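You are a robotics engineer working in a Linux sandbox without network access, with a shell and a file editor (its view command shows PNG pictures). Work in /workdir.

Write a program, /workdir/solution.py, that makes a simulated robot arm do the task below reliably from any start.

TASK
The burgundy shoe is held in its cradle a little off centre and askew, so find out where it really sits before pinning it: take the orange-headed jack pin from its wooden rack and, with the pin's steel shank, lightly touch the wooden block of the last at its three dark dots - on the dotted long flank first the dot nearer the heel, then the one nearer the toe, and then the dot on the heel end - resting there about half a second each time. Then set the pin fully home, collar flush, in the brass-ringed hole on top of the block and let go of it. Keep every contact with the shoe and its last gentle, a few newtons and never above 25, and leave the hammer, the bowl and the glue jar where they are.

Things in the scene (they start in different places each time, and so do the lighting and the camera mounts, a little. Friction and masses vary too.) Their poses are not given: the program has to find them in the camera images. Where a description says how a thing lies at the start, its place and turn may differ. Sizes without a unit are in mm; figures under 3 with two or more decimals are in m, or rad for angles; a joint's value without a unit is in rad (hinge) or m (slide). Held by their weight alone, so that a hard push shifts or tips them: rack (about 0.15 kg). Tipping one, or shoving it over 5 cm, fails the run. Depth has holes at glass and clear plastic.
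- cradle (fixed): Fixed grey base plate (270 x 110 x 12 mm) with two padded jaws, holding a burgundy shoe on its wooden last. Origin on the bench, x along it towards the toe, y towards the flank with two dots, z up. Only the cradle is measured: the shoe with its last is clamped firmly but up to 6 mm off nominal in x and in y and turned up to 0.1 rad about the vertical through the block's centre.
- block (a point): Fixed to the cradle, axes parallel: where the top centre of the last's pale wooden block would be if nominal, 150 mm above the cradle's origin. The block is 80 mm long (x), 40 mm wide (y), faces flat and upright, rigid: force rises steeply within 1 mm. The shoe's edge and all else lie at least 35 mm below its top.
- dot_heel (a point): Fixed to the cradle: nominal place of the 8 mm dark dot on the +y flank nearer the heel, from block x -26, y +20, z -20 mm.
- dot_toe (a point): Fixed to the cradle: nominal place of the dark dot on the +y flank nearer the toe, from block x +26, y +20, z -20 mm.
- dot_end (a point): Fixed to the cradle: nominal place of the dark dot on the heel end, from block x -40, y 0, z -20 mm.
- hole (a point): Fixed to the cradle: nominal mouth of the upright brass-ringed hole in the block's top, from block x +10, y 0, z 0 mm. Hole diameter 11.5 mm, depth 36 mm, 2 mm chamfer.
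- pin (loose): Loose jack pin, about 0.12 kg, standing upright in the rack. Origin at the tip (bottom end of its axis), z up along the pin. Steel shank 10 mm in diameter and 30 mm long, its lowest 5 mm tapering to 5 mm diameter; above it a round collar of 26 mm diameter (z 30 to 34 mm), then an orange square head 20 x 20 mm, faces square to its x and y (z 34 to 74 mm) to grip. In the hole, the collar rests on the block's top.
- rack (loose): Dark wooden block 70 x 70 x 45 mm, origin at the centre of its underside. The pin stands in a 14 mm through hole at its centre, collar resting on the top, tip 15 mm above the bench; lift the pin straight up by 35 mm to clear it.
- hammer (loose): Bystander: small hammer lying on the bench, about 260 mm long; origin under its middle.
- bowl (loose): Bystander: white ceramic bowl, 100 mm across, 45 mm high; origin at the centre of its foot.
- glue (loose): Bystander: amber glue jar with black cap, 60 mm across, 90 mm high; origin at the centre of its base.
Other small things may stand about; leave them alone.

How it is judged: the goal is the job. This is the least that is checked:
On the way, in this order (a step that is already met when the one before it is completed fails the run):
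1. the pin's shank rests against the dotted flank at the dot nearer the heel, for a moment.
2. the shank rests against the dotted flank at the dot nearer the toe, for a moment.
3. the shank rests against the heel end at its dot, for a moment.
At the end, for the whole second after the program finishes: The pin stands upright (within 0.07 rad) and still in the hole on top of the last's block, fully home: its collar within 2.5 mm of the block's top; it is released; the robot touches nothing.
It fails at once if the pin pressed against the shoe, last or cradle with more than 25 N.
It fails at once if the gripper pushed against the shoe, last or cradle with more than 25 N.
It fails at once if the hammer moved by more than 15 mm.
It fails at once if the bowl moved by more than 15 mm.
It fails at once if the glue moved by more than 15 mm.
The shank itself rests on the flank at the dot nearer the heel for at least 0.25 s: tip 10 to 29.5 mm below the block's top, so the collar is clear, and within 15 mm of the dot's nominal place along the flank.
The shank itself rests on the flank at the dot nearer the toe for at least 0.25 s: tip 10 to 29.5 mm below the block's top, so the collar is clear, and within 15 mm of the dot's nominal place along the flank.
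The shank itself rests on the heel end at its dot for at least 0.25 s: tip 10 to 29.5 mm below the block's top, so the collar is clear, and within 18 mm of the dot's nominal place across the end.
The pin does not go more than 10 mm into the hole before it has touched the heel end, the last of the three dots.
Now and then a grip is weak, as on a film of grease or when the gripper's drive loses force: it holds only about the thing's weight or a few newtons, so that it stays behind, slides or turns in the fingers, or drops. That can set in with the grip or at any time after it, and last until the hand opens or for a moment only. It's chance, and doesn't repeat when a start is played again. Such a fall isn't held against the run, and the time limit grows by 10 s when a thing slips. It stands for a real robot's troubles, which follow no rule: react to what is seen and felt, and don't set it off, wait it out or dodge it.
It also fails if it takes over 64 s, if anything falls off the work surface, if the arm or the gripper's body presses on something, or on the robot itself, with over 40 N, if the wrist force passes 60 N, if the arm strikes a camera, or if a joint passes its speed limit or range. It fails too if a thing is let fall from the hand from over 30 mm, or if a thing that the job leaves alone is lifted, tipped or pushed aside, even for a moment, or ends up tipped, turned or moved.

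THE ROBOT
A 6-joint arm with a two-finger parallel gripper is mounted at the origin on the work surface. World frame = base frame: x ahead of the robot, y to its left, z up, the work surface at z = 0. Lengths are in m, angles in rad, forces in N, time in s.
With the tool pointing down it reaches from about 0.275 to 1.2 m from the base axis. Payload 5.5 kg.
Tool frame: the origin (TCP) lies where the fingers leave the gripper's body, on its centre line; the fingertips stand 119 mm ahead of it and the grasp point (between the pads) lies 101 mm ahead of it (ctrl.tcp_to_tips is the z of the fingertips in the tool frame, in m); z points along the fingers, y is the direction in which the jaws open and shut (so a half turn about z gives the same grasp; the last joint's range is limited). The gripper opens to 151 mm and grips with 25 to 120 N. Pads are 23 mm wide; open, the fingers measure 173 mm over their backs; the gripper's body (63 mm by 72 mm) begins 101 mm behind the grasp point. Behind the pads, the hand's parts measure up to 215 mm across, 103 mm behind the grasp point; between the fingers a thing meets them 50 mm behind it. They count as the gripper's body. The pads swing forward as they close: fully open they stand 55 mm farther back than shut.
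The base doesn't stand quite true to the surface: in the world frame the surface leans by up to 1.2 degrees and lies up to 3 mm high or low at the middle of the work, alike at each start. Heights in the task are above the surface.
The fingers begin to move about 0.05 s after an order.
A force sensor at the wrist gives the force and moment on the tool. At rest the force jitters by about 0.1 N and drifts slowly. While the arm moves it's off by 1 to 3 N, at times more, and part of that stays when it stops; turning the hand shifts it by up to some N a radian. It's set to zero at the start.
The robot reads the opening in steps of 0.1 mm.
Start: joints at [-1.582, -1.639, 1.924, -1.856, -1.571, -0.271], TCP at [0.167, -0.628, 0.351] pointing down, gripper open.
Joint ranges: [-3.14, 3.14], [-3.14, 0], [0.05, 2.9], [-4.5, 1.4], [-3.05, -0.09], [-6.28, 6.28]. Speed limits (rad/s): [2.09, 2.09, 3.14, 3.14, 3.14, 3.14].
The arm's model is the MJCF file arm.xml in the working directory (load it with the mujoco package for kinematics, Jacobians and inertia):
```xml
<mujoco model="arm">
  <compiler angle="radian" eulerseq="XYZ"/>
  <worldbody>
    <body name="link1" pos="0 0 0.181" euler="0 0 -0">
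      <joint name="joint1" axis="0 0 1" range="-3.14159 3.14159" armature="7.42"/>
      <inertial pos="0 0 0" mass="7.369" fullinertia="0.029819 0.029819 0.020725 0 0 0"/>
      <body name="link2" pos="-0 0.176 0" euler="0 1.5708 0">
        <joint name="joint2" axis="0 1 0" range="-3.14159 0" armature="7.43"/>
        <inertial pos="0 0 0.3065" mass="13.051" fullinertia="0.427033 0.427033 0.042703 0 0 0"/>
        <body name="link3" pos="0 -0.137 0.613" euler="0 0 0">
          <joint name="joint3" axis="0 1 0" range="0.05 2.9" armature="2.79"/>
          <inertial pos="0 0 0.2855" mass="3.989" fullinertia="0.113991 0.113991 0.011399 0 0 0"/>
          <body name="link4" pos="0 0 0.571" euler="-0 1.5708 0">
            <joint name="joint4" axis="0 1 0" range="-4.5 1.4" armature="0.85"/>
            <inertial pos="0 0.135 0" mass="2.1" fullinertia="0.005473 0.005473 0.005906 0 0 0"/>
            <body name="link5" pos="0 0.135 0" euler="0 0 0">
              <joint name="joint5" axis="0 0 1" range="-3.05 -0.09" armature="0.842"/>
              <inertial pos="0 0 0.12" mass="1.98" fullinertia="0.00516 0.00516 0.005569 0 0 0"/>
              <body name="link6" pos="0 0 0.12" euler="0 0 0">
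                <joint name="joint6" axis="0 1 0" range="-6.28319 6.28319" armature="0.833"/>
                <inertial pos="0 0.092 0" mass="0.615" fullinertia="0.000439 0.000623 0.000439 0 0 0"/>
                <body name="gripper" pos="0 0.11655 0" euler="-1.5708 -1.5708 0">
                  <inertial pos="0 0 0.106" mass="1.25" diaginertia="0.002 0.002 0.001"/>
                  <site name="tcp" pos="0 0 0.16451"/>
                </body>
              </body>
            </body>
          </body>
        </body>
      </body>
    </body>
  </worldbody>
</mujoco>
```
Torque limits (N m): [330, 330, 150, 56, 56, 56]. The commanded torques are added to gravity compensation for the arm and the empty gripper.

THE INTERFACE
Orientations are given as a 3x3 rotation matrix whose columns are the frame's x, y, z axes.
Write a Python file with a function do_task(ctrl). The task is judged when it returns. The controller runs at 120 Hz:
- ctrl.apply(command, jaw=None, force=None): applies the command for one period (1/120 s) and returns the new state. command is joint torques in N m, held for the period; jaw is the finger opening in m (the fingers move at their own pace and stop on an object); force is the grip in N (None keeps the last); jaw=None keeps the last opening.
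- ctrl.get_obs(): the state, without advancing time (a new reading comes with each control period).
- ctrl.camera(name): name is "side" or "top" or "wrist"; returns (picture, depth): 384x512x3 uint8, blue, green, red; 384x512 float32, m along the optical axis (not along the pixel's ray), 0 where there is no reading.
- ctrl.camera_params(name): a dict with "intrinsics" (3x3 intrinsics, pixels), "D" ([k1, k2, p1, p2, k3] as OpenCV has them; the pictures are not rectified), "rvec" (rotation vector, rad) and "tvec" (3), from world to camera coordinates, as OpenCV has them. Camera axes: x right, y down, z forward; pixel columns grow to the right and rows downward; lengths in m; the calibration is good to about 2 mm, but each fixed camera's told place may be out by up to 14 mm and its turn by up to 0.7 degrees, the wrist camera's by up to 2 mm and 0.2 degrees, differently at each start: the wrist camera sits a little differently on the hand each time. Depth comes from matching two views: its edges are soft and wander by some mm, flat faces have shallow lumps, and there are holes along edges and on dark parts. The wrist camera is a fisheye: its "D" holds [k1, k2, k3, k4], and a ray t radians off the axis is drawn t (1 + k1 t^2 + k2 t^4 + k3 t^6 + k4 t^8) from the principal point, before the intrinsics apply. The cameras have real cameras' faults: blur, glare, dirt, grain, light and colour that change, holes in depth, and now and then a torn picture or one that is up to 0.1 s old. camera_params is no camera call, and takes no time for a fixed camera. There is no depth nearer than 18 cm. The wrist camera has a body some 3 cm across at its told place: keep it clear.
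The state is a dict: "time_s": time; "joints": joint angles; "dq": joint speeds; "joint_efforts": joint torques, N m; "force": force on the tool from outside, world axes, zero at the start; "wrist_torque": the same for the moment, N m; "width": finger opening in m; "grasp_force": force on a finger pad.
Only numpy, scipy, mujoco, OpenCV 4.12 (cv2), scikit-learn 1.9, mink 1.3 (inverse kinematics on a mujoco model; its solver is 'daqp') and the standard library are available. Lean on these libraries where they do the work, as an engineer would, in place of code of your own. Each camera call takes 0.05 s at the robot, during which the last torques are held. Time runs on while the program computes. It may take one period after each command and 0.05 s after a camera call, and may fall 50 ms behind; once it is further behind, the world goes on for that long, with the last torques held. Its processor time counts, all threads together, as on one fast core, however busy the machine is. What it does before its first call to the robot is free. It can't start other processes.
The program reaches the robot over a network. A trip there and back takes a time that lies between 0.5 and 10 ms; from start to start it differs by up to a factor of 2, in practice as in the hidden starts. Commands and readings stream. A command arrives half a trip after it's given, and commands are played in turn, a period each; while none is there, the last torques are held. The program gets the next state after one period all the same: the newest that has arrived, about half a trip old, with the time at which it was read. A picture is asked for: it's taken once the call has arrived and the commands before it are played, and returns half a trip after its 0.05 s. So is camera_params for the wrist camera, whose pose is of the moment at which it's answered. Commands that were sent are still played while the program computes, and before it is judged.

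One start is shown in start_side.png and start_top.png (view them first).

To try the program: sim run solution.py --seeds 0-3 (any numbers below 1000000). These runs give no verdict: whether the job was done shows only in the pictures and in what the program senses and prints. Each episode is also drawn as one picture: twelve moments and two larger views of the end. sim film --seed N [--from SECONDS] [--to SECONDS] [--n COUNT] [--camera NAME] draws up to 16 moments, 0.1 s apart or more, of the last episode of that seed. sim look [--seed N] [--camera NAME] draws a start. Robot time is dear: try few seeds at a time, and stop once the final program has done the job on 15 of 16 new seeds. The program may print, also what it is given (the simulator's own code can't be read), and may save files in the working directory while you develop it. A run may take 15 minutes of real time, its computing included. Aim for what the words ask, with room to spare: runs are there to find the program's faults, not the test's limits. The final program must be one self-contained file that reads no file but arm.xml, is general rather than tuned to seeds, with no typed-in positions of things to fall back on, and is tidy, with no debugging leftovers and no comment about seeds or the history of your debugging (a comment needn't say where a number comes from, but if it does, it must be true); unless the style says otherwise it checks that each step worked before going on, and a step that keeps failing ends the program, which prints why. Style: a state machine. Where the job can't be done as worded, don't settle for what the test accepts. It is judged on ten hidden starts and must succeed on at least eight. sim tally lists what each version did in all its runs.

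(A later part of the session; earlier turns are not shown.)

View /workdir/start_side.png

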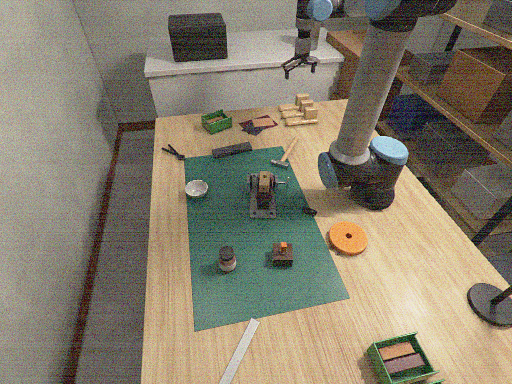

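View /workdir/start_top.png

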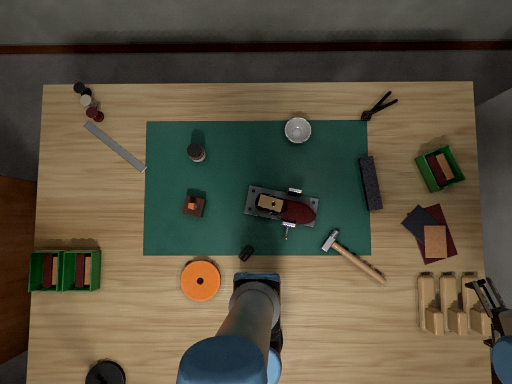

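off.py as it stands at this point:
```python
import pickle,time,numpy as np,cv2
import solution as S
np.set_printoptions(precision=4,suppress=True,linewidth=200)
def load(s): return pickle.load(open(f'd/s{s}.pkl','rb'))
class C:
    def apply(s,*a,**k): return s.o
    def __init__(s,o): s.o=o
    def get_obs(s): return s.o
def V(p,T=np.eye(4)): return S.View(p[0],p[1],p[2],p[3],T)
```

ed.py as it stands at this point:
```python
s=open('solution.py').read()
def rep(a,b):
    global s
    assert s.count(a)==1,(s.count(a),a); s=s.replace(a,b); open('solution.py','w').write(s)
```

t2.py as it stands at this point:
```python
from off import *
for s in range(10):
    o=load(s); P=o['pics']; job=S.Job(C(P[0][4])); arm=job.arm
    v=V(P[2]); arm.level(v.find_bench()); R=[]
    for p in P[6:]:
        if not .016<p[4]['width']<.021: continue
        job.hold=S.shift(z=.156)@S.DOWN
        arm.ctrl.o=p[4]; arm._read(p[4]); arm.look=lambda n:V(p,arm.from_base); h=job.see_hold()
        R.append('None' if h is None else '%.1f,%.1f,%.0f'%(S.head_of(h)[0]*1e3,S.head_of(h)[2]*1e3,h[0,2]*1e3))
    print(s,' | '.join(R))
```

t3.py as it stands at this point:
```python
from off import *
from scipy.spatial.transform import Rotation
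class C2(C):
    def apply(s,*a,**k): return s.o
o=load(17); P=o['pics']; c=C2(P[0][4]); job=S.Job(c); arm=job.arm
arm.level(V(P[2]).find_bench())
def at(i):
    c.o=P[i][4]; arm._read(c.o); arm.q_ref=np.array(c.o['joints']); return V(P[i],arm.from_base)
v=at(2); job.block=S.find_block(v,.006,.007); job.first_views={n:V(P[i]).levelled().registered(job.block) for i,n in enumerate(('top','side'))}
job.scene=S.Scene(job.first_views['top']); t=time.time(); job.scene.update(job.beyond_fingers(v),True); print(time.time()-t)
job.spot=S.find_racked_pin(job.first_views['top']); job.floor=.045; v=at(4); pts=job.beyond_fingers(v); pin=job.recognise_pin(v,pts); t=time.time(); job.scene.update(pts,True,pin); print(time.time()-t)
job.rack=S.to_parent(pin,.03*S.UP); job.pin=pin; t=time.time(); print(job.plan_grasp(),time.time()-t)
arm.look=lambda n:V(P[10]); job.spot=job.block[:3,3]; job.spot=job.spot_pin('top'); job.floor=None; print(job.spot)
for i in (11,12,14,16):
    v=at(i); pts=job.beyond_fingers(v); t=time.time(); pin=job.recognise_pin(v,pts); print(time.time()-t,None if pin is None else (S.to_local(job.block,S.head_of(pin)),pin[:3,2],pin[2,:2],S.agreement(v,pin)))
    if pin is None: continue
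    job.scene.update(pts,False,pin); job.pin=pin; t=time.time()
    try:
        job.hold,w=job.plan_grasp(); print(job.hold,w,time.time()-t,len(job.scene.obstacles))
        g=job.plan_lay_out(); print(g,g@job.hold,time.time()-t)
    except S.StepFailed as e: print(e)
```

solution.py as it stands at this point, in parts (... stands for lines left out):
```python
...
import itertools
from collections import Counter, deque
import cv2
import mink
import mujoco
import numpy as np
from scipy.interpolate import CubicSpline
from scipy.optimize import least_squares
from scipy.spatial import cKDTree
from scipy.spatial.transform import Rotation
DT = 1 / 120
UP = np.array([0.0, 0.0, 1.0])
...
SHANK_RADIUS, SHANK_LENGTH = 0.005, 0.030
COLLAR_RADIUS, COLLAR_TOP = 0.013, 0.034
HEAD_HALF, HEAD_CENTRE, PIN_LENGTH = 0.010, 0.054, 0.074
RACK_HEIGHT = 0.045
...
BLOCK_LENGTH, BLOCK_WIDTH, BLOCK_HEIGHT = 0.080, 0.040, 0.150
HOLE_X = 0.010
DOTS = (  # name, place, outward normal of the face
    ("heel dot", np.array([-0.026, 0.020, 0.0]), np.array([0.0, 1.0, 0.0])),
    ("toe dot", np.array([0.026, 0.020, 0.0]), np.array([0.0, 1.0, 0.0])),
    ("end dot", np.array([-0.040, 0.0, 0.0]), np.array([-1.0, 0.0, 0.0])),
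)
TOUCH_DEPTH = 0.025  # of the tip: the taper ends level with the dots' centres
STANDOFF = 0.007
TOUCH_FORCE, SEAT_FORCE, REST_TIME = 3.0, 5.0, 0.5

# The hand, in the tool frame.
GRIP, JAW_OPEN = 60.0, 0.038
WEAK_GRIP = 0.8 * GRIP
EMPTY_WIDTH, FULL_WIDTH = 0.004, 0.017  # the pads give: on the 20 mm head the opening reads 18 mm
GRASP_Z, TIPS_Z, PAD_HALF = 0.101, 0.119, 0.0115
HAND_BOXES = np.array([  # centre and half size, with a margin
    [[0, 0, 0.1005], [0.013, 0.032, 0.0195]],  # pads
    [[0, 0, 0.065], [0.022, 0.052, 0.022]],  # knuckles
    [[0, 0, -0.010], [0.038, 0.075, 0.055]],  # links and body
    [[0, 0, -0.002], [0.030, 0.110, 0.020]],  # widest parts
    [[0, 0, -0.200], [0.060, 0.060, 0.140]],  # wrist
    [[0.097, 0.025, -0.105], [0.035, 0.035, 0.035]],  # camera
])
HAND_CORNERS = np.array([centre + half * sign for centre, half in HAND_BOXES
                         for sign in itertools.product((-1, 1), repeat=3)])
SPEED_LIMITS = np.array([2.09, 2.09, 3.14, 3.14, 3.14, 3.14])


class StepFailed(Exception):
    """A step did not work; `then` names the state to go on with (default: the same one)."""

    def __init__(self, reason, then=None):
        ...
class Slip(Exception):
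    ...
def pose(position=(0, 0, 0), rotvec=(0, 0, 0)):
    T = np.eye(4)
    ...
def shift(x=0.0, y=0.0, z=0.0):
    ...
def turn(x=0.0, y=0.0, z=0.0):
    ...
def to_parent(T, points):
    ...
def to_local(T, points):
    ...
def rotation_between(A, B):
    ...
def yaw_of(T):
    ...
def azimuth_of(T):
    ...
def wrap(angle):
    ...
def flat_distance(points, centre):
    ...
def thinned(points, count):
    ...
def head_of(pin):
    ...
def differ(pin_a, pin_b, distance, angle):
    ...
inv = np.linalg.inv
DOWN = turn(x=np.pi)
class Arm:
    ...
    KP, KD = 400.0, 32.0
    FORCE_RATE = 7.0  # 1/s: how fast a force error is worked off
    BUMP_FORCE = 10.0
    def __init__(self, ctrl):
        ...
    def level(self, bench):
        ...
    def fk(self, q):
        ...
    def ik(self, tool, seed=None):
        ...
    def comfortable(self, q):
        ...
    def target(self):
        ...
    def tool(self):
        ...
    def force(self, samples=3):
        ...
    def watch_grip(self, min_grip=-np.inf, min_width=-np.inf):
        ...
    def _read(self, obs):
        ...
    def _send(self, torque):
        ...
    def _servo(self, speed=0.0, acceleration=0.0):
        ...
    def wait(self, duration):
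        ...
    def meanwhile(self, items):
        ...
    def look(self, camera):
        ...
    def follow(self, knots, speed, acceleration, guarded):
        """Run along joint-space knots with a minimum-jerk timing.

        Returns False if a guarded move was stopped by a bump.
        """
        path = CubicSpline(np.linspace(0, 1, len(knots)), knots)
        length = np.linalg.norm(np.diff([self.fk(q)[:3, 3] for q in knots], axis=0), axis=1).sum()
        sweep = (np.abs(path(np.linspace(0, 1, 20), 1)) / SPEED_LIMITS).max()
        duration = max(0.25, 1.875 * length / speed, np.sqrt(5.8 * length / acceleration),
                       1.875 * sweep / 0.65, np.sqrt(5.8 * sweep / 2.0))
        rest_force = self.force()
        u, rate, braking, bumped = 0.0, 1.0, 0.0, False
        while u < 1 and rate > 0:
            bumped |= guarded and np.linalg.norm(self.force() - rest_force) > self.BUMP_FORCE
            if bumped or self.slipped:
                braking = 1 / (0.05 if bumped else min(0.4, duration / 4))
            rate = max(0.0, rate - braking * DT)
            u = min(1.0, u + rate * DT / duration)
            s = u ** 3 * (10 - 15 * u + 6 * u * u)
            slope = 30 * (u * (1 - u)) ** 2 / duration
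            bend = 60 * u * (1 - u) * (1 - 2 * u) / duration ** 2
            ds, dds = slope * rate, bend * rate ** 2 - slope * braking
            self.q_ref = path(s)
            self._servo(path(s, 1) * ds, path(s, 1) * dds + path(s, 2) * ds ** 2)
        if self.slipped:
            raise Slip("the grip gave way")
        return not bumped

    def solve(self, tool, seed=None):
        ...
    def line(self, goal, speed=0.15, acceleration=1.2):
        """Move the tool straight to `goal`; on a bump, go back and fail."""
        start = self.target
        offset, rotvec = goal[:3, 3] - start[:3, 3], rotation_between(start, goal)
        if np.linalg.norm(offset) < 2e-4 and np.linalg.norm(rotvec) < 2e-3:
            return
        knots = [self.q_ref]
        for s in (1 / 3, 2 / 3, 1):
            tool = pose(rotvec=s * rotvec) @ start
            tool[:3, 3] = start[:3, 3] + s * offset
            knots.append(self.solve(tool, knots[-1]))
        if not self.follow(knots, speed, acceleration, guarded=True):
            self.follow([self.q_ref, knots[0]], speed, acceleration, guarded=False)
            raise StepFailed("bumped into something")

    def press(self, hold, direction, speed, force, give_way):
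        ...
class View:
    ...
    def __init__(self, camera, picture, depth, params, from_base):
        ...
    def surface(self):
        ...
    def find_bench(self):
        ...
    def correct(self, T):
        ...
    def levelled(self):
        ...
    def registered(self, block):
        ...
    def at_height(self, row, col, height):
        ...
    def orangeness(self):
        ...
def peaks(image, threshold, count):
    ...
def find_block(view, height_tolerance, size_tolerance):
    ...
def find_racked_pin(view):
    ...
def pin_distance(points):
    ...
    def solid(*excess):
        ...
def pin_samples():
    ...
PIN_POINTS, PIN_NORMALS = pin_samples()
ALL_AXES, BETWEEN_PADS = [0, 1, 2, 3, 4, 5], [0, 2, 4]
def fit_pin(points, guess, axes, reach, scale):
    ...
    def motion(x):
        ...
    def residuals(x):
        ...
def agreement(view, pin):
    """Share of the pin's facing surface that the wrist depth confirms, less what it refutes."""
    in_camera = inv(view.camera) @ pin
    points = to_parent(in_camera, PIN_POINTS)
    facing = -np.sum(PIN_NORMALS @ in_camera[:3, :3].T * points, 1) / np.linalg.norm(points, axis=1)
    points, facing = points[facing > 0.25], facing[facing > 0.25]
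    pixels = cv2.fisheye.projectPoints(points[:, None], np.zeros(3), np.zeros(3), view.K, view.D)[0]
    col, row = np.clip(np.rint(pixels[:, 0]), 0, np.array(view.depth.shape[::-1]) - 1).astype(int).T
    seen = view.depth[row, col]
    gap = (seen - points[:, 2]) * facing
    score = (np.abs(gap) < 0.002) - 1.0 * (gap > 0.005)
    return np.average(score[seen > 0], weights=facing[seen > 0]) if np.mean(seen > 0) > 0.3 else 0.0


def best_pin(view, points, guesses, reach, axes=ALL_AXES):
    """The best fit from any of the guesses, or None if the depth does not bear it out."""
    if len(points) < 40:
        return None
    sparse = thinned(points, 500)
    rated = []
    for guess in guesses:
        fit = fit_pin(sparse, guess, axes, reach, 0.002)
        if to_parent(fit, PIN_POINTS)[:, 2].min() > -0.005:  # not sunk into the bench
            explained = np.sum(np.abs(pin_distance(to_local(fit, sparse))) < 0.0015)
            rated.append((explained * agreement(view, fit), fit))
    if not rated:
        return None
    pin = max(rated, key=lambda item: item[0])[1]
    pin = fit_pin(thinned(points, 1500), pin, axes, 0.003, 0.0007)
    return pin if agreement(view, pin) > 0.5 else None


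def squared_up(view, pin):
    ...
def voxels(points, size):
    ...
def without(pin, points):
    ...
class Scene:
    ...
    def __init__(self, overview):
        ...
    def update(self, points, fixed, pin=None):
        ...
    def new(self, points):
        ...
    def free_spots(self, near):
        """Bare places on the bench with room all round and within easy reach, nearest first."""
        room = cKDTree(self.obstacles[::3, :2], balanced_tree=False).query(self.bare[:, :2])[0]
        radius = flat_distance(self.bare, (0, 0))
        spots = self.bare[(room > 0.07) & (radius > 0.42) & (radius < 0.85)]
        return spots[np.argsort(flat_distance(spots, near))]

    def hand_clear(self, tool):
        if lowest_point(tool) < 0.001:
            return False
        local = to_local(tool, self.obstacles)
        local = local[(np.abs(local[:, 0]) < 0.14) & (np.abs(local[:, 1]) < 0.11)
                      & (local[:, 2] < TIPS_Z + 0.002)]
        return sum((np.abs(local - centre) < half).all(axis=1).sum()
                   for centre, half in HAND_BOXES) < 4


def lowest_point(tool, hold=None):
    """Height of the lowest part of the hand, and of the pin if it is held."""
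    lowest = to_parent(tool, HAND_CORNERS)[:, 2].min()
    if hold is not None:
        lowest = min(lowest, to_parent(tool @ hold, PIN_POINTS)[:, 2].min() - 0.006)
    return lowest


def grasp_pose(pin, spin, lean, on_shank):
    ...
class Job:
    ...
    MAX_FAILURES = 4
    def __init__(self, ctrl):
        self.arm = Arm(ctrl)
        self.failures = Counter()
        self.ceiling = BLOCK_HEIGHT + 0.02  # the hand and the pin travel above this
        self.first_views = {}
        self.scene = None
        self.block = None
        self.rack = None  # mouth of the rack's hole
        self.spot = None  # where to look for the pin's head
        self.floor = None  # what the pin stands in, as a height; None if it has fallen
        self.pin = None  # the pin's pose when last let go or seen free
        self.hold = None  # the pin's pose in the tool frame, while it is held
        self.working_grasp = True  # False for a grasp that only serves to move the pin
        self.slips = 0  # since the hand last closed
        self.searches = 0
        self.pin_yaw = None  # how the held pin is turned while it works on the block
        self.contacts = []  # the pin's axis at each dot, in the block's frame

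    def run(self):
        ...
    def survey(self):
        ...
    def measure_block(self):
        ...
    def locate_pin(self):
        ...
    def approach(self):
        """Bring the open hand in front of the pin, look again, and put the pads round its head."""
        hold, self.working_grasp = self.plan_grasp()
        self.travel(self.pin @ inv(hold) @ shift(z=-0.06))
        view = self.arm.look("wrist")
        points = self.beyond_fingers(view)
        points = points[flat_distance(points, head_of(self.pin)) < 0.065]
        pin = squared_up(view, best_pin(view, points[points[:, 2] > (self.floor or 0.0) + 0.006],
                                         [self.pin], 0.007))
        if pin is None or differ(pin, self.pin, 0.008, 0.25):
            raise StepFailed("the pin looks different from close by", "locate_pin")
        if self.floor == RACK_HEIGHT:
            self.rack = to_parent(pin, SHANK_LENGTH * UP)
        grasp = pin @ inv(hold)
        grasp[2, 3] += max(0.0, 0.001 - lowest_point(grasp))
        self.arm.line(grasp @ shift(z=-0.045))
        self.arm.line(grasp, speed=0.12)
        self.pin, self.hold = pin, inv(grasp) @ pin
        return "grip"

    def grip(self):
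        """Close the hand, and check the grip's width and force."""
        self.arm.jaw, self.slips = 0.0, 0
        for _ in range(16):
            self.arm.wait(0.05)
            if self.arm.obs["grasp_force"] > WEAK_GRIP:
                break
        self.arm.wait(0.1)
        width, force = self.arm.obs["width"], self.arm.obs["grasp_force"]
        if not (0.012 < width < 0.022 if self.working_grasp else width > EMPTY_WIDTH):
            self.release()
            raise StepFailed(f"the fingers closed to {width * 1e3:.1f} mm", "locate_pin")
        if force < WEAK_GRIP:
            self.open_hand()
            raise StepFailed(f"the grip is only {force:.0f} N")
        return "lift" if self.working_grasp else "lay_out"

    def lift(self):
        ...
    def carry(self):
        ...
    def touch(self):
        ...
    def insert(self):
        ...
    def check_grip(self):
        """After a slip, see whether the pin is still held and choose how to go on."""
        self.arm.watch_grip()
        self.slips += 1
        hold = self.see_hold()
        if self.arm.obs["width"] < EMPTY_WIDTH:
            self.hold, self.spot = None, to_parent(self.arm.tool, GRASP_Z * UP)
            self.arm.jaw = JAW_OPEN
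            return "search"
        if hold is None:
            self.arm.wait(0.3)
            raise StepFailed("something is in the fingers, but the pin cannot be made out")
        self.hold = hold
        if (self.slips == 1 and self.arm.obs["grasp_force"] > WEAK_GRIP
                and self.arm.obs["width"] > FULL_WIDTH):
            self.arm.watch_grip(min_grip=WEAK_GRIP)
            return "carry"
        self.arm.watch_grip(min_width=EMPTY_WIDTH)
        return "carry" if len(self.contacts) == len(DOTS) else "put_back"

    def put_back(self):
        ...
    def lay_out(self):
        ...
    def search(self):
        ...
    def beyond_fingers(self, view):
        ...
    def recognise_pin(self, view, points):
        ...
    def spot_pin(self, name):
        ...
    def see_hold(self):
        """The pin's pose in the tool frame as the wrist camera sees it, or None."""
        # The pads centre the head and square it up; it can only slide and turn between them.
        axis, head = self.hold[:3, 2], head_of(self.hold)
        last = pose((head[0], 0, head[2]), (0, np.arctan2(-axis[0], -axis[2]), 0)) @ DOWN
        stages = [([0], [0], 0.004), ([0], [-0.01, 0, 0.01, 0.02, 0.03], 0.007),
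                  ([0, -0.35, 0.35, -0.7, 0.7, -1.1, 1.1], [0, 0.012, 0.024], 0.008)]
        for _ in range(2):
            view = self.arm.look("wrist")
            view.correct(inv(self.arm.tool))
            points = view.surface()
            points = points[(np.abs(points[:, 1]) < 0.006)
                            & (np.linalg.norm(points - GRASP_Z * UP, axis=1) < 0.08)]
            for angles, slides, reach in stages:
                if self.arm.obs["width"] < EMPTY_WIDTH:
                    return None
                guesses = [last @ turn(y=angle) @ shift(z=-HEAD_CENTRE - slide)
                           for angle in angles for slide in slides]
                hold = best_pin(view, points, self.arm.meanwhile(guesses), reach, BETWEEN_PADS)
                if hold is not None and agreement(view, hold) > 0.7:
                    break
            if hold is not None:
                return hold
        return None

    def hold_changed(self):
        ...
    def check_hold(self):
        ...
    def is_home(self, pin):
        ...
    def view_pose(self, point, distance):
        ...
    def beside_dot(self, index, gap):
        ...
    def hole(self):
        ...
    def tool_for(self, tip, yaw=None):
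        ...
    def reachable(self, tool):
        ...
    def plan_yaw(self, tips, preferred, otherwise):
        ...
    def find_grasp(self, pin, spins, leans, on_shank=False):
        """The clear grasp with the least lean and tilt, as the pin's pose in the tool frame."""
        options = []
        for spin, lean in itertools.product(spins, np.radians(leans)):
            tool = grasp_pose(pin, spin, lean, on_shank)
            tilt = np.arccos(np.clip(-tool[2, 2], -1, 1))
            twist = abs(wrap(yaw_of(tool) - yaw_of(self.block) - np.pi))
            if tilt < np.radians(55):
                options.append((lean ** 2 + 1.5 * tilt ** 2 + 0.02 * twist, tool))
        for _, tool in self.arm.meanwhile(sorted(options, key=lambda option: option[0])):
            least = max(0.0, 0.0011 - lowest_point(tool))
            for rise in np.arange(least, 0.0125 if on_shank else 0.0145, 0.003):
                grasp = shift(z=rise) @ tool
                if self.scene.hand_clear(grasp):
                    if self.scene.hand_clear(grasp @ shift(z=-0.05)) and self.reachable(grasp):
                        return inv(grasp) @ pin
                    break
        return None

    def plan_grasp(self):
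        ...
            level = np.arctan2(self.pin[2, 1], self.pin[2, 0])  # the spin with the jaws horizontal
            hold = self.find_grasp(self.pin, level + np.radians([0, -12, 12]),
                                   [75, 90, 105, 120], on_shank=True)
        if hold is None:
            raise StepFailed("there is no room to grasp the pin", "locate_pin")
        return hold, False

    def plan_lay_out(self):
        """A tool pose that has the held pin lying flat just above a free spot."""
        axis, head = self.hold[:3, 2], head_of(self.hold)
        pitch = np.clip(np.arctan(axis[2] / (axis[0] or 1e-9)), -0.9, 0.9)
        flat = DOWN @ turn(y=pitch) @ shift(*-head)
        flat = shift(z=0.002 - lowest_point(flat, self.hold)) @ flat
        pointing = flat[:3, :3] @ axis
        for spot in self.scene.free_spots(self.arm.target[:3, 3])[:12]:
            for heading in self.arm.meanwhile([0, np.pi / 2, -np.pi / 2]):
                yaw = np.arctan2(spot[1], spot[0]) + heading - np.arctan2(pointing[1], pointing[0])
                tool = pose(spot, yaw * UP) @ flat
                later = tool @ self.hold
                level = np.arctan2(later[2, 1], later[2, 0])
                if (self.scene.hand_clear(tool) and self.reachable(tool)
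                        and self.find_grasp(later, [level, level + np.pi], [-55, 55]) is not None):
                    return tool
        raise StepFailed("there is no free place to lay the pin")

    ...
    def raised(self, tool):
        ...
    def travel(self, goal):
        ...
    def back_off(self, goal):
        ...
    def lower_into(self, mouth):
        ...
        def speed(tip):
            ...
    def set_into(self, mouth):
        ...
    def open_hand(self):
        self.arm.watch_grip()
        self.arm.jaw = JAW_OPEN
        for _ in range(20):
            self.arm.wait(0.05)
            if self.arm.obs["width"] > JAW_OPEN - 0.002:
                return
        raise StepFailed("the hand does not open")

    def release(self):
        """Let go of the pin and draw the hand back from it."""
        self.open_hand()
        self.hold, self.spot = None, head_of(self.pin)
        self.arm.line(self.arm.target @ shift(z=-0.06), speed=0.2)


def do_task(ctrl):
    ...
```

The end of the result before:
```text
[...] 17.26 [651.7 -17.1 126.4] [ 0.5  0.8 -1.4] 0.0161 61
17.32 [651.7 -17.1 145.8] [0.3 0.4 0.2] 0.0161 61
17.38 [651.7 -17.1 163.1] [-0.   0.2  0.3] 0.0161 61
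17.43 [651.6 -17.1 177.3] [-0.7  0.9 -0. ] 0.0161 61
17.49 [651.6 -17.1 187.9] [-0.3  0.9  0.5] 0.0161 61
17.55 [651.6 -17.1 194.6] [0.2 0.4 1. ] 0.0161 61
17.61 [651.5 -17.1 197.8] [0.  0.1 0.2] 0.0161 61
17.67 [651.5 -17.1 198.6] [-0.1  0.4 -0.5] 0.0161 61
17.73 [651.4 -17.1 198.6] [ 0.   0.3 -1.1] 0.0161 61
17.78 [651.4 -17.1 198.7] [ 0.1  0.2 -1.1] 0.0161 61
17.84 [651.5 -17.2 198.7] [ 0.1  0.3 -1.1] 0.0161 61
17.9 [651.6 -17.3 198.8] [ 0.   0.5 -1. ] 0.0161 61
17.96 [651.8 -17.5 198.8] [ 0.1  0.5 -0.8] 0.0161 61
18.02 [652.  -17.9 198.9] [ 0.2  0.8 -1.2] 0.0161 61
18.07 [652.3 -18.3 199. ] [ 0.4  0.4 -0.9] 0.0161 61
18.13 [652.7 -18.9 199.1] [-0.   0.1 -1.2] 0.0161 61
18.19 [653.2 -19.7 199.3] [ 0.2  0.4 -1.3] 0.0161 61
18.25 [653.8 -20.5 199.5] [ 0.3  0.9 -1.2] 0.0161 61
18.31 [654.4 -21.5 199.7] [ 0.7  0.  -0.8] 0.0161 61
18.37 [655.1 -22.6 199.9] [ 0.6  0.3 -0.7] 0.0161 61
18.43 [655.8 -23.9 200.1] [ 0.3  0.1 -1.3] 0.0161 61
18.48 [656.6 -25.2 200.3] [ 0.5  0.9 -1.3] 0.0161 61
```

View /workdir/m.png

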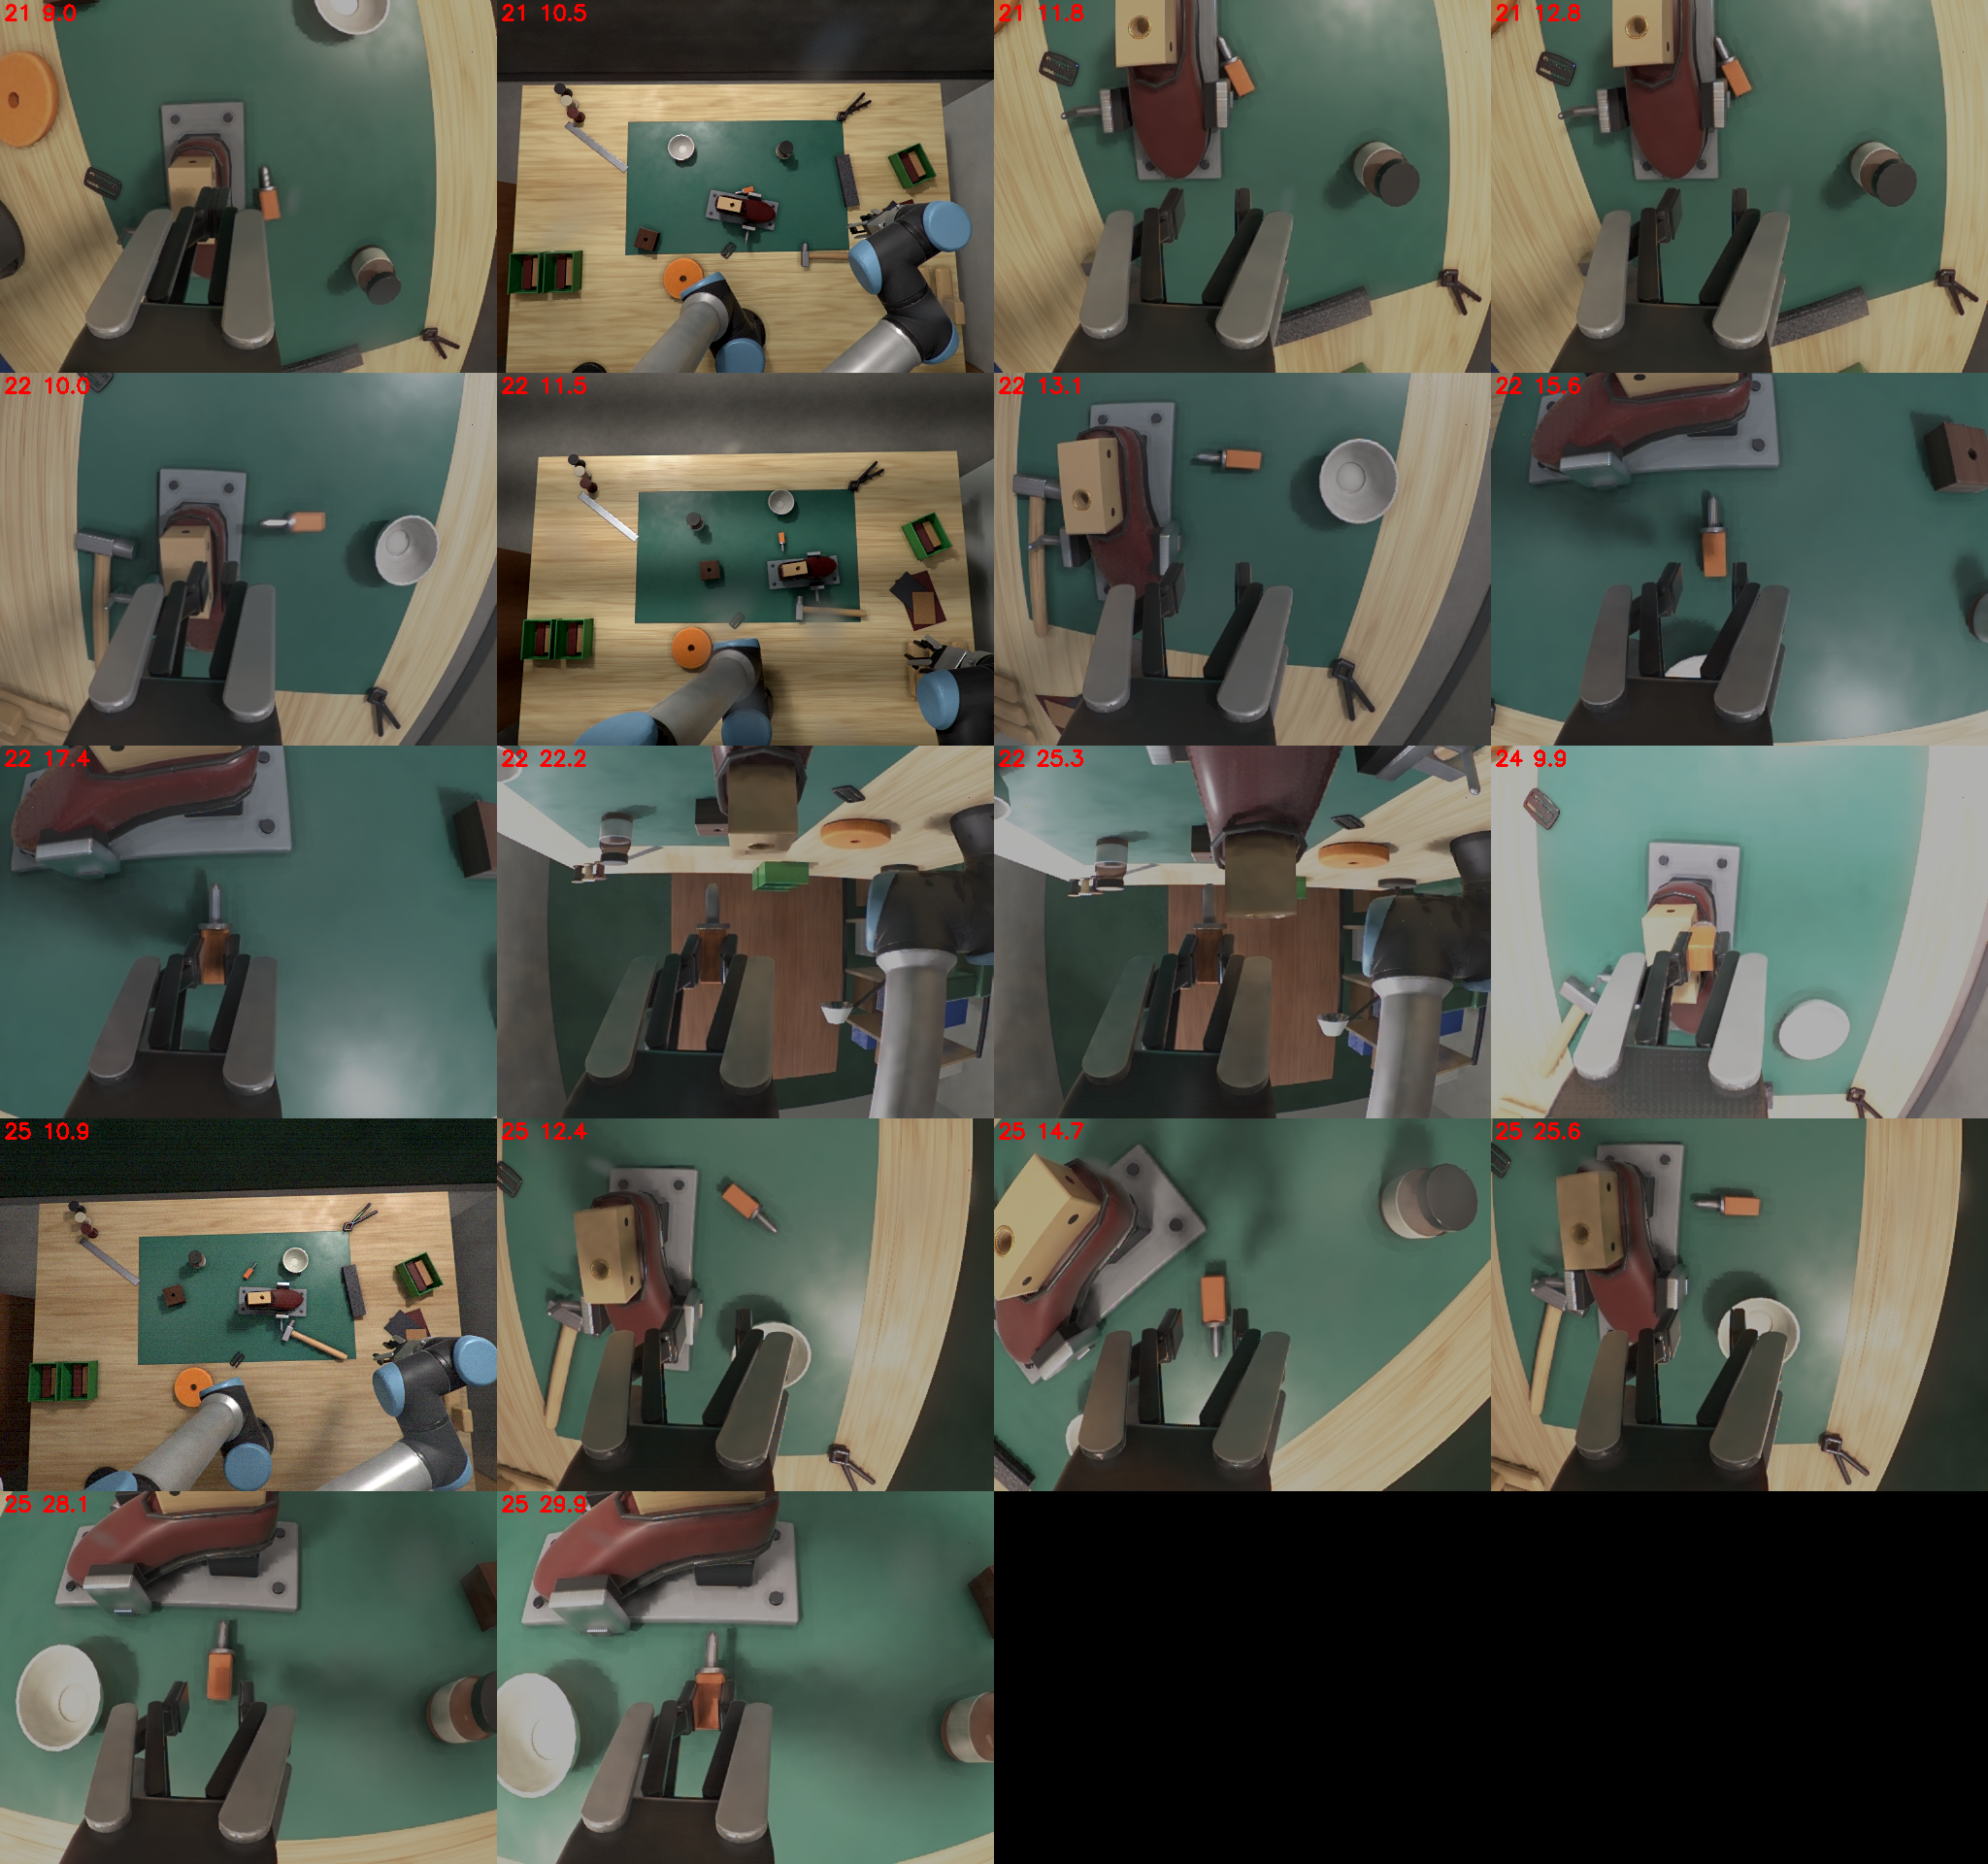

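```bash
cd /workdir; cat > t4.py <<'E'
from off import *
for s,t0,t1 in ((22,17,26),(25,29,47)):
  o=load(s); P=o['pics']; job=S.Job(C(P[0][4])); arm=job.arm; arm.level(V(P[2]).find_bench())
  job.hold=S.pose((0,0,.108))@S.turn(y=-1.0)@S.DOWN@S.shift(z=-.054)
  for p in P:
    if not (t0<p[4]['time_s']<t1 and p[4]['width']<.02): continue
    arm.ctrl.o=p[4]; arm._read(p[4]); arm.look=lambda n:V(p,arm.from_base)
    v=V(p,arm.from_base); v.correct(S.inv(arm.tool)); pts=v.surface(); pts=pts[(abs(pts[:,1])<.006)&(np.linalg.norm(pts-.101*S.UP,axis=1)<.08)]
    for sg in (1,-1):
      g=S.pose((0,0,.108))@S.turn(y=sg*1.0)@S.DOWN@S.shift(z=-.054)
      f=g
      for r in (.01,.005,.003): f=S.fit_pin(pts,f,S.BETWEEN_PADS,r,.001)
      if S.agreement(v,f)>.3: print(s,p[4]['time_s'],p[4]['width'],len(pts),S.head_of(f),f[:3,2],S.agreement(v,f)); h=f
    I=np.full((500,600,3),255,'u1'); F=lambda x,z:(int(200+x*5000),int((z-.07)*5000))
    for q in pts: cv2.circle(I,F(q[0],q[2]),1,(0,0,0),-1)
    for q in S.to_parent(h,S.PIN_POINTS): cv2.circle(I,F(q[0],q[2]),1,(0,200,0),-1)
    globals().setdefault('T',[]).append(I)
T=T[:9]
cv2.imwrite('m.png',np.vstack([np.hstack(T[i:i+3]) for i in range(0,len(T)//3*3,3)]))
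E
python t4.py
```

View /workdir/m.png

```text
22 17.4167 0.015390000000000001 1859 [-0.0057 -0.      0.1158] [-0.9397 -0.     -0.3421] 0.7221904862139082
22 22.2417 0.015390000000000001 1299 [-0.0055 -0.      0.1159] [-0.9405 -0.     -0.3398] 0.7684494150008268
22 25.2917 0.015390000000000001 1277 [-0.0062 -0.      0.1157] [-0.9401 -0.     -0.341 ] 0.7000815355329564
25 29.8833 0.01593 1625 [-0.0061 -0.      0.1142] [-0.8629 -0.     -0.5054] 0.8014165406547648
25 32.9917 0.01593 1146 [-0.0062 -0.      0.1142] [-0.8627 -0.     -0.5057] 0.8235033967862201
25 35.7667 0.01593 1326 [-0.0062 -0.      0.1142] [-0.8628 -0.     -0.5056] 0.8049155053720914
25 38.6167 0.01593 1259 [-0.0061 -0.      0.1142] [-0.8619 -0.     -0.5071] 0.8394577777989126
25 41.7417 0.01593 1713 [-0.0061 -0.      0.1142] [-0.8628 -0.     -0.5055] 0.8266887746018186
25 43.175 0.01593 1803 [-0.0061 -0.      0.1143] [-0.8632 -0.     -0.5048] 0.9145627327263984
25 46.2083 0.01593 2255 [-0.0058 -0.      0.1144] [-0.8649 -0.     -0.5019] 0.5519995965810419
```

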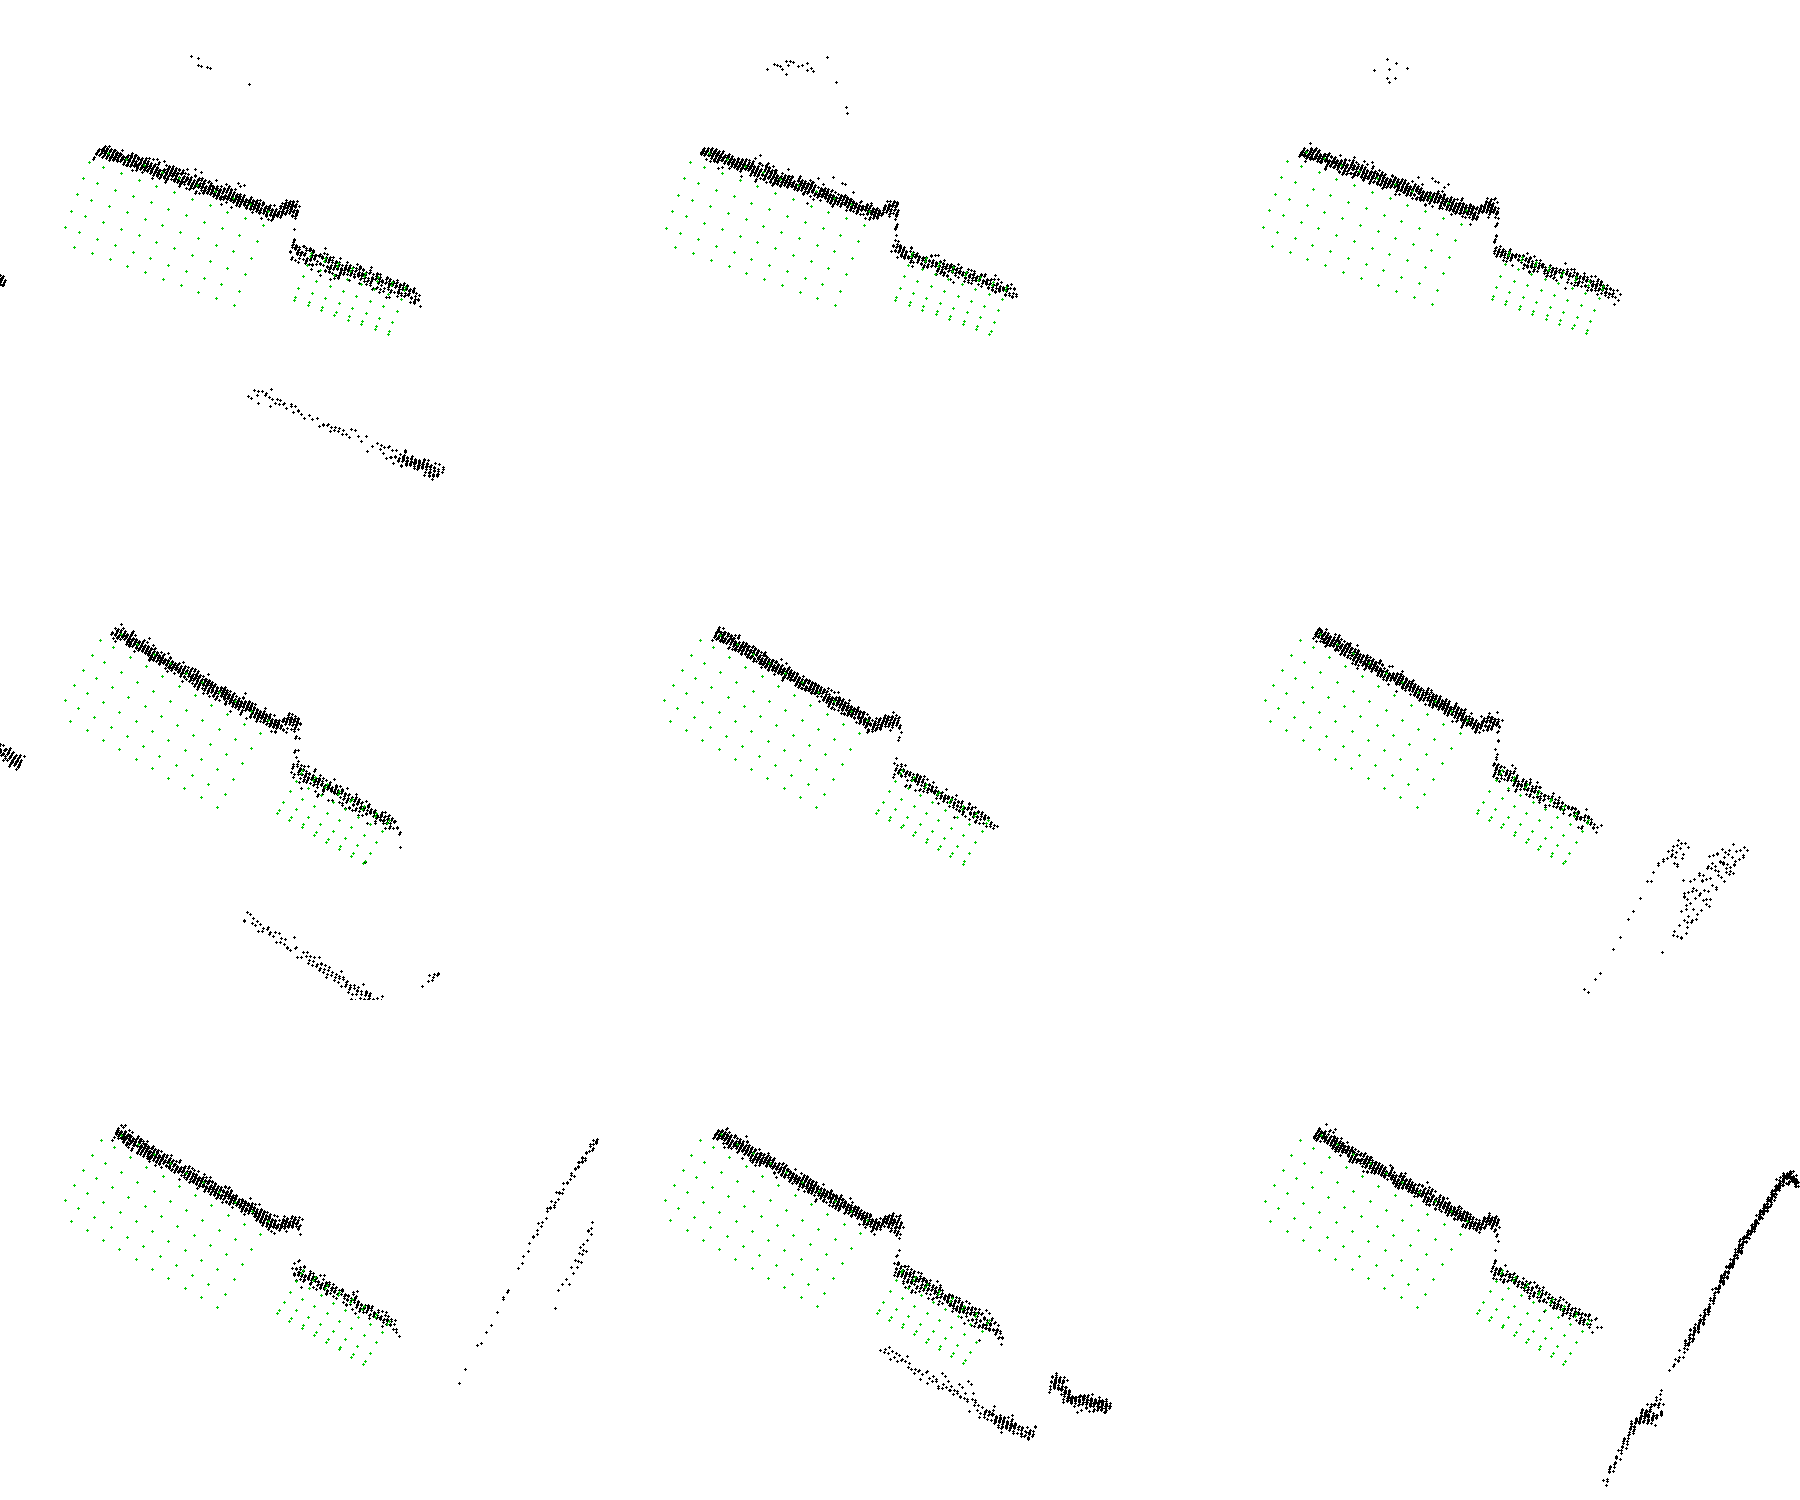

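```bash
cd /workdir; python - <<'E'
import ed
from ed import rep
def between(a,b,new):
    i=ed.s.index(a); j=ed.s.index(b,i); rep(ed.s[i:j],new)
between('    pixels = cv2.fisheye.projectPoints','def best_pin','''    if len(points) < 10:
        return 0.0
    pixels = cv2.fisheye.projectPoints(points[:, None], np.zeros(3), np.zeros(3), view.K, view.D)[0]
    pixels = np.rint(pixels + [(0, 0), (2, 0), (-2, 0), (0, 2), (0, -2)])  # edges wander
    cols, rows = np.clip(pixels, 0, np.array(view.depth.shape[::-1]) - 1).astype(int).T
    seen = view.depth[rows, cols]
    gap = (seen - points[:, 2]) * facing
    confirmed = (np.abs(gap) < 0.0015).any(axis=0)
    refuted = (gap > 0.004).all(axis=0)
    hidden = ~confirmed & (gap[0] < -0.004)
    return np.average(confirmed * 1.0 - refuted, weights=facing * np.where(hidden, 0.4, 1.0))


''')
rep("agreement(view, pin) > 0.5 else","agreement(view, pin) > 0.6 else")
rep("agreement(view, hold) > 0.7:","agreement(view, hold) > 0.8:")
rep('''            bumped |= guarded and np.linalg.norm(self.force() - rest_force) > self.BUMP_FORCE
''','''            felt = min(np.linalg.norm(self.force()), np.linalg.norm(self.force() - rest_force))
            bumped |= guarded and felt > self.BUMP_FORCE
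''')
rep('''            self.follow([self.q_ref, knots[0]], speed, acceleration, guarded=False)
''','''            gone = np.linalg.norm(self.target[:3, 3] - start[:3, 3])
            back = self.q_ref + (knots[0] - self.q_ref) * 0.005 / max(gone, 0.005)
            self.follow([self.q_ref, back], 0.02, acceleration, guarded=False)
''')
rep("on a bump, go back and fail","on a bump, draw back a little and fail")
rep("EMPTY_WIDTH, FULL_WIDTH = 0.004, 0.017  # the pads give: on the 20 mm head the opening reads 18 mm","EMPTY_WIDTH = 0.004")
rep('''                and self.arm.obs["width"] > FULL_WIDTH):''','''                and self.arm.obs["width"] > self.grip_width - 0.001):''')
rep('''        return "lift" if self.working''','''        self.grip_width = width
        return "lift" if self.working''')
rep('''        self.slips = 0  #''','''        self.grip_width = None  # reads less once the pads hold only the end of the head
        self.slips = 0  #''')
# openings
rep("GRIP, JAW_OPEN = 60.0, 0.038\n","GRIP = 60.0\n")
rep("EMPTY_WIDTH = 0.004\n","JAW_OPEN, JAW_NARROW, EMPTY_WIDTH = 0.038, 0.020, 0.004\n")
between("HAND_BOXES = np.array","SPEED_LIMITS","")
rep('''def lowest_point(tool, hold=None):''','''def hand_boxes(opening):
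    """Boxes round the hand's parts in the tool frame, with a margin: centres and half sizes."""
    return np.array([
        [[0, 0, 0.1005], [0.013, opening / 2 + 0.013, 0.0195]],  # pads
        [[0, 0, 0.065], [0.022, opening / 2 + 0.033, 0.022]],  # knuckles
        [[0, 0, -0.010], [0.038, 0.075, 0.055]],  # links and body
        [[0, 0, -0.002], [0.030, 0.110, 0.020]],  # widest parts
        [[0, 0, -0.200], [0.060, 0.060, 0.140]],  # wrist
        [[0.097, 0.025, -0.105], [0.035, 0.035, 0.035]],  # camera
    ])


def lowest_point(tool, hold=None, opening=JAW_OPEN):''')
rep("    lowest = to_parent(tool, HAND_CORNERS)[:, 2].min()\n","""    centres, halves = hand_boxes(opening).transpose(1, 0, 2)
    lowest = (to_parent(tool, centres)[:, 2] - halves @ np.abs(tool[2, :3])).min()
""")
rep('''    def hand_clear(self, tool):
        if lowest_point(tool) < 0.001:''','''    def hand_clear(self, tool, opening=JAW_OPEN):
        if lowest_point(tool, opening=opening) < 0.001:''')
rep("in HAND_BOXES) < 4","in hand_boxes(opening)) < 4")
between("        for _, tool in self.arm.meanwhile(sorted(options","    def plan_lay_out",'''        opening = JAW_NARROW if on_shank else JAW_OPEN
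        for _, tool in self.arm.meanwhile(sorted(options, key=lambda option: option[0])):
            least = max(0.0, 0.0011 - lowest_point(tool, opening=opening))
            for rise in np.arange(least, 0.0145, 0.003):
                grasp = shift(z=rise) @ tool
                if self.scene.hand_clear(grasp, opening):
                    if self.scene.hand_clear(grasp @ shift(z=-0.05), opening) and self.reachable(grasp):
                        return inv(grasp) @ pin
                    break
        return None

    def plan_grasp(self):
        """A grasp on the head that suits the work; failing that, any grasp to move the pin with.

        Returns the pin's pose in the tool frame, the opening, and whether it suits the work.
        """
        faces = np.arange(4) * np.pi / 2
        hold = self.find_grasp(self.pin, faces, np.arange(-70, 71, 10))
        if hold is not None:
            return hold, JAW_OPEN, True
        hold = self.find_grasp(self.pin, faces, np.outer([1, -1], [80, 90, 105, 120, 135]).ravel())
        if hold is not None:
            return hold, JAW_OPEN, False
        level = np.arctan2(self.pin[2, 1], self.pin[2, 0])  # the spin with the jaws horizontal
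        for side in (1, -1):
            spins = level + (side < 0) * np.pi + np.radians([0, -12, 12, -24, 24, -36, 36])
            hold = self.find_grasp(self.pin, spins, side * np.array([75, 90, 105, 120]), on_shank=True)
            if hold is not None:
                return hold, JAW_NARROW, False
        raise StepFailed("there is no room to grasp the pin", "locate_pin")

''')
rep("hold, self.working_grasp = self.plan_grasp()\n","hold, opening, self.working_grasp = self.plan_grasp()\n")
rep("""        grasp[2, 3] += max(0.0, 0.001 - lowest_point(grasp))
""","""        grasp[2, 3] += max(0.0, 0.001 - lowest_point(grasp, opening=opening))
        self.arm.jaw = self.opening = opening
""")
rep("""        self.arm.jaw = JAW_OPEN
        for _ in range(20):""","""        self.arm.jaw = self.opening
        for _ in range(20):""")
rep("""> JAW_OPEN - 0.002:""","""> self.opening - 0.002:""")
rep("""        self.arm.line(self.arm.target @ shift(z=-0.06), speed=0.2)
""","""        self.arm.line(self.arm.target @ shift(z=-0.06), speed=0.2)
        self.arm.jaw = JAW_OPEN
""")
rep("        self.grip_width = None ","        self.opening = JAW_OPEN  # of the hand round the pin, before and after a grip\n        self.grip_width = None ")
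s=open('t3.py').read()
s=s.replace("load(17)","load(int(sys.argv[1]))").replace("from off import *","from off import *\nimport sys").replace("V(P[10])","V(P[k])").replace("arm.look=","k=[i for i,p in enumerate(P) if p[0]=='top'][1]; arm.look=").replace("(11,12,14,16)","(k+1,)").replace("job.hold,w=","job.hold,op,w=").replace("print(job.hold,w,","print(job.pin@S.inv(job.hold),op,w,").replace("print(job.plan_grasp(),time.time()-t)","")
open('t3.py','w').write(s)
E
python t3.py 21; python t3.py 25|tail -12; python t4.py; python t2.py | head -5
```

```text
0.03328084945678711
0.013343095779418945
[ 0.5413 -0.053   0.0183]
1.0055103302001953 (array([ 0.0556,  0.0765, -0.1388]), array([ 0.2632, -0.9621, -0.0707]), array([-0.9971, -0.0265]), np.float64(1.0))
there is no room to grasp the pin
0.6969015598297119 (array([-0.0335,  0.1151, -0.1387]), array([-0.7941,  0.6047, -0.0615]), array([-0.998 , -0.0165]), np.float64(1.0))
[[-0.7823  0.6049 -0.1486  0.6648]
 [ 0.5903  0.7961  0.1332 -0.0308]
 [ 0.1989  0.0165 -0.9799  0.1218]
 [ 0.      0.      0.      1.    ]] 0.038 False 0.06682920455932617 19164
[[ 0.96   -0.1106  0.2572  0.656 ]
 [-0.1068 -0.9939 -0.0286 -0.0732]
 [ 0.2588  0.     -0.9659  0.1272]
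 [ 0.      0.      0.      1.    ]] [[ 0.      0.1106  0.9939  0.6291]
 [ 0.      0.9939 -0.1106 -0.07  ]
 [-1.     -0.     -0.      0.018 ]
 [ 0.      0.      0.      1.    ]] 0.08463907241821289
22 17.4167 0.015390000000000001 1859 [-0.0057 -0.      0.1158] [-0.9397 -0.     -0.3421] 0.9691927977413847
22 22.2417 0.015390000000000001 1299 [-0.0055 -0.      0.1159] [-0.9405 -0.     -0.3398] 0.9665687550175405
22 25.2917 0.015390000000000001 1277 [-0.0062 -0.      0.1157] [-0.9401 -0.     -0.341 ] 0.9698776316696255
25 29.8833 0.01593 1625 [-0.0061 -0.      0.1142] [-0.8629 -0.     -0.5054] 0.9678797273381663
25 32.9917 0.01593 1146 [-0.0062 -0.      0.1142] [-0.8627 -0.     -0.5057] 0.9678801299612032
25 35.7667 0.01593 1326 [-0.0062 -0.      0.1142] [-0.8628 -0.     -0.5056] 0.9678798985458752
25 38.6167 0.01593 1259 [-0.0061 -0.      0.1142] [-0.8619 -0.     -0.5071] 0.9647359393766248
25 41.7417 0.01593 1713 [-0.0061 -0.      0.1142] [-0.8628 -0.     -0.5055] 0.9678799535327673
25 43.175 0.01593 1803 [-0.0061 -0.      0.1143] [-0.8632 -0.     -0.5048] 0.9678821222052866
25 46.2083 0.01593 2255 [-0.0058 -0.      0.1144] [-0.8649 -0.     -0.5019] 0.7497329056512532
0 -1.0,103.4,-4 | -1.3,103.3,2 | -1.1,103.3,-5 | -1.0,103.3,-10 | -1.2,103.4,-2 | -0.9,103.3,-6 | -1.0,103.4,7 | -1.2,103.3,-1 | -1.1,103.3,-9
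1 -0.1,102.0,-14 | 0.1,102.1,-5 | -0.2,102.1,-15 | -0.2,101.9,-0 | -0.0,102.1,-7 | -0.1,102.1,-0 | 0.1,102.0,-10 | -0.1,102.0,-1 | 0.1,102.2,-5
2 -0.4,102.0,2 | -0.4,101.9,12 | -0.4,102.0,5 | -0.4,101.8,7 | -0.3,102.0,0 | -0.2,101.9,5 | -0.3,102.0,10 | -0.4,101.9,21 | -0.5,102.0,15
3 -0.5,101.7,-3
4 0.2,102.3,7 | -0.2,102.9,6 | 0.1,102.3,6 | -0.1,103.0,11 | -0.1,115.6,-14 | 0.0,102.2,6 | -0.2,103.0,14
```

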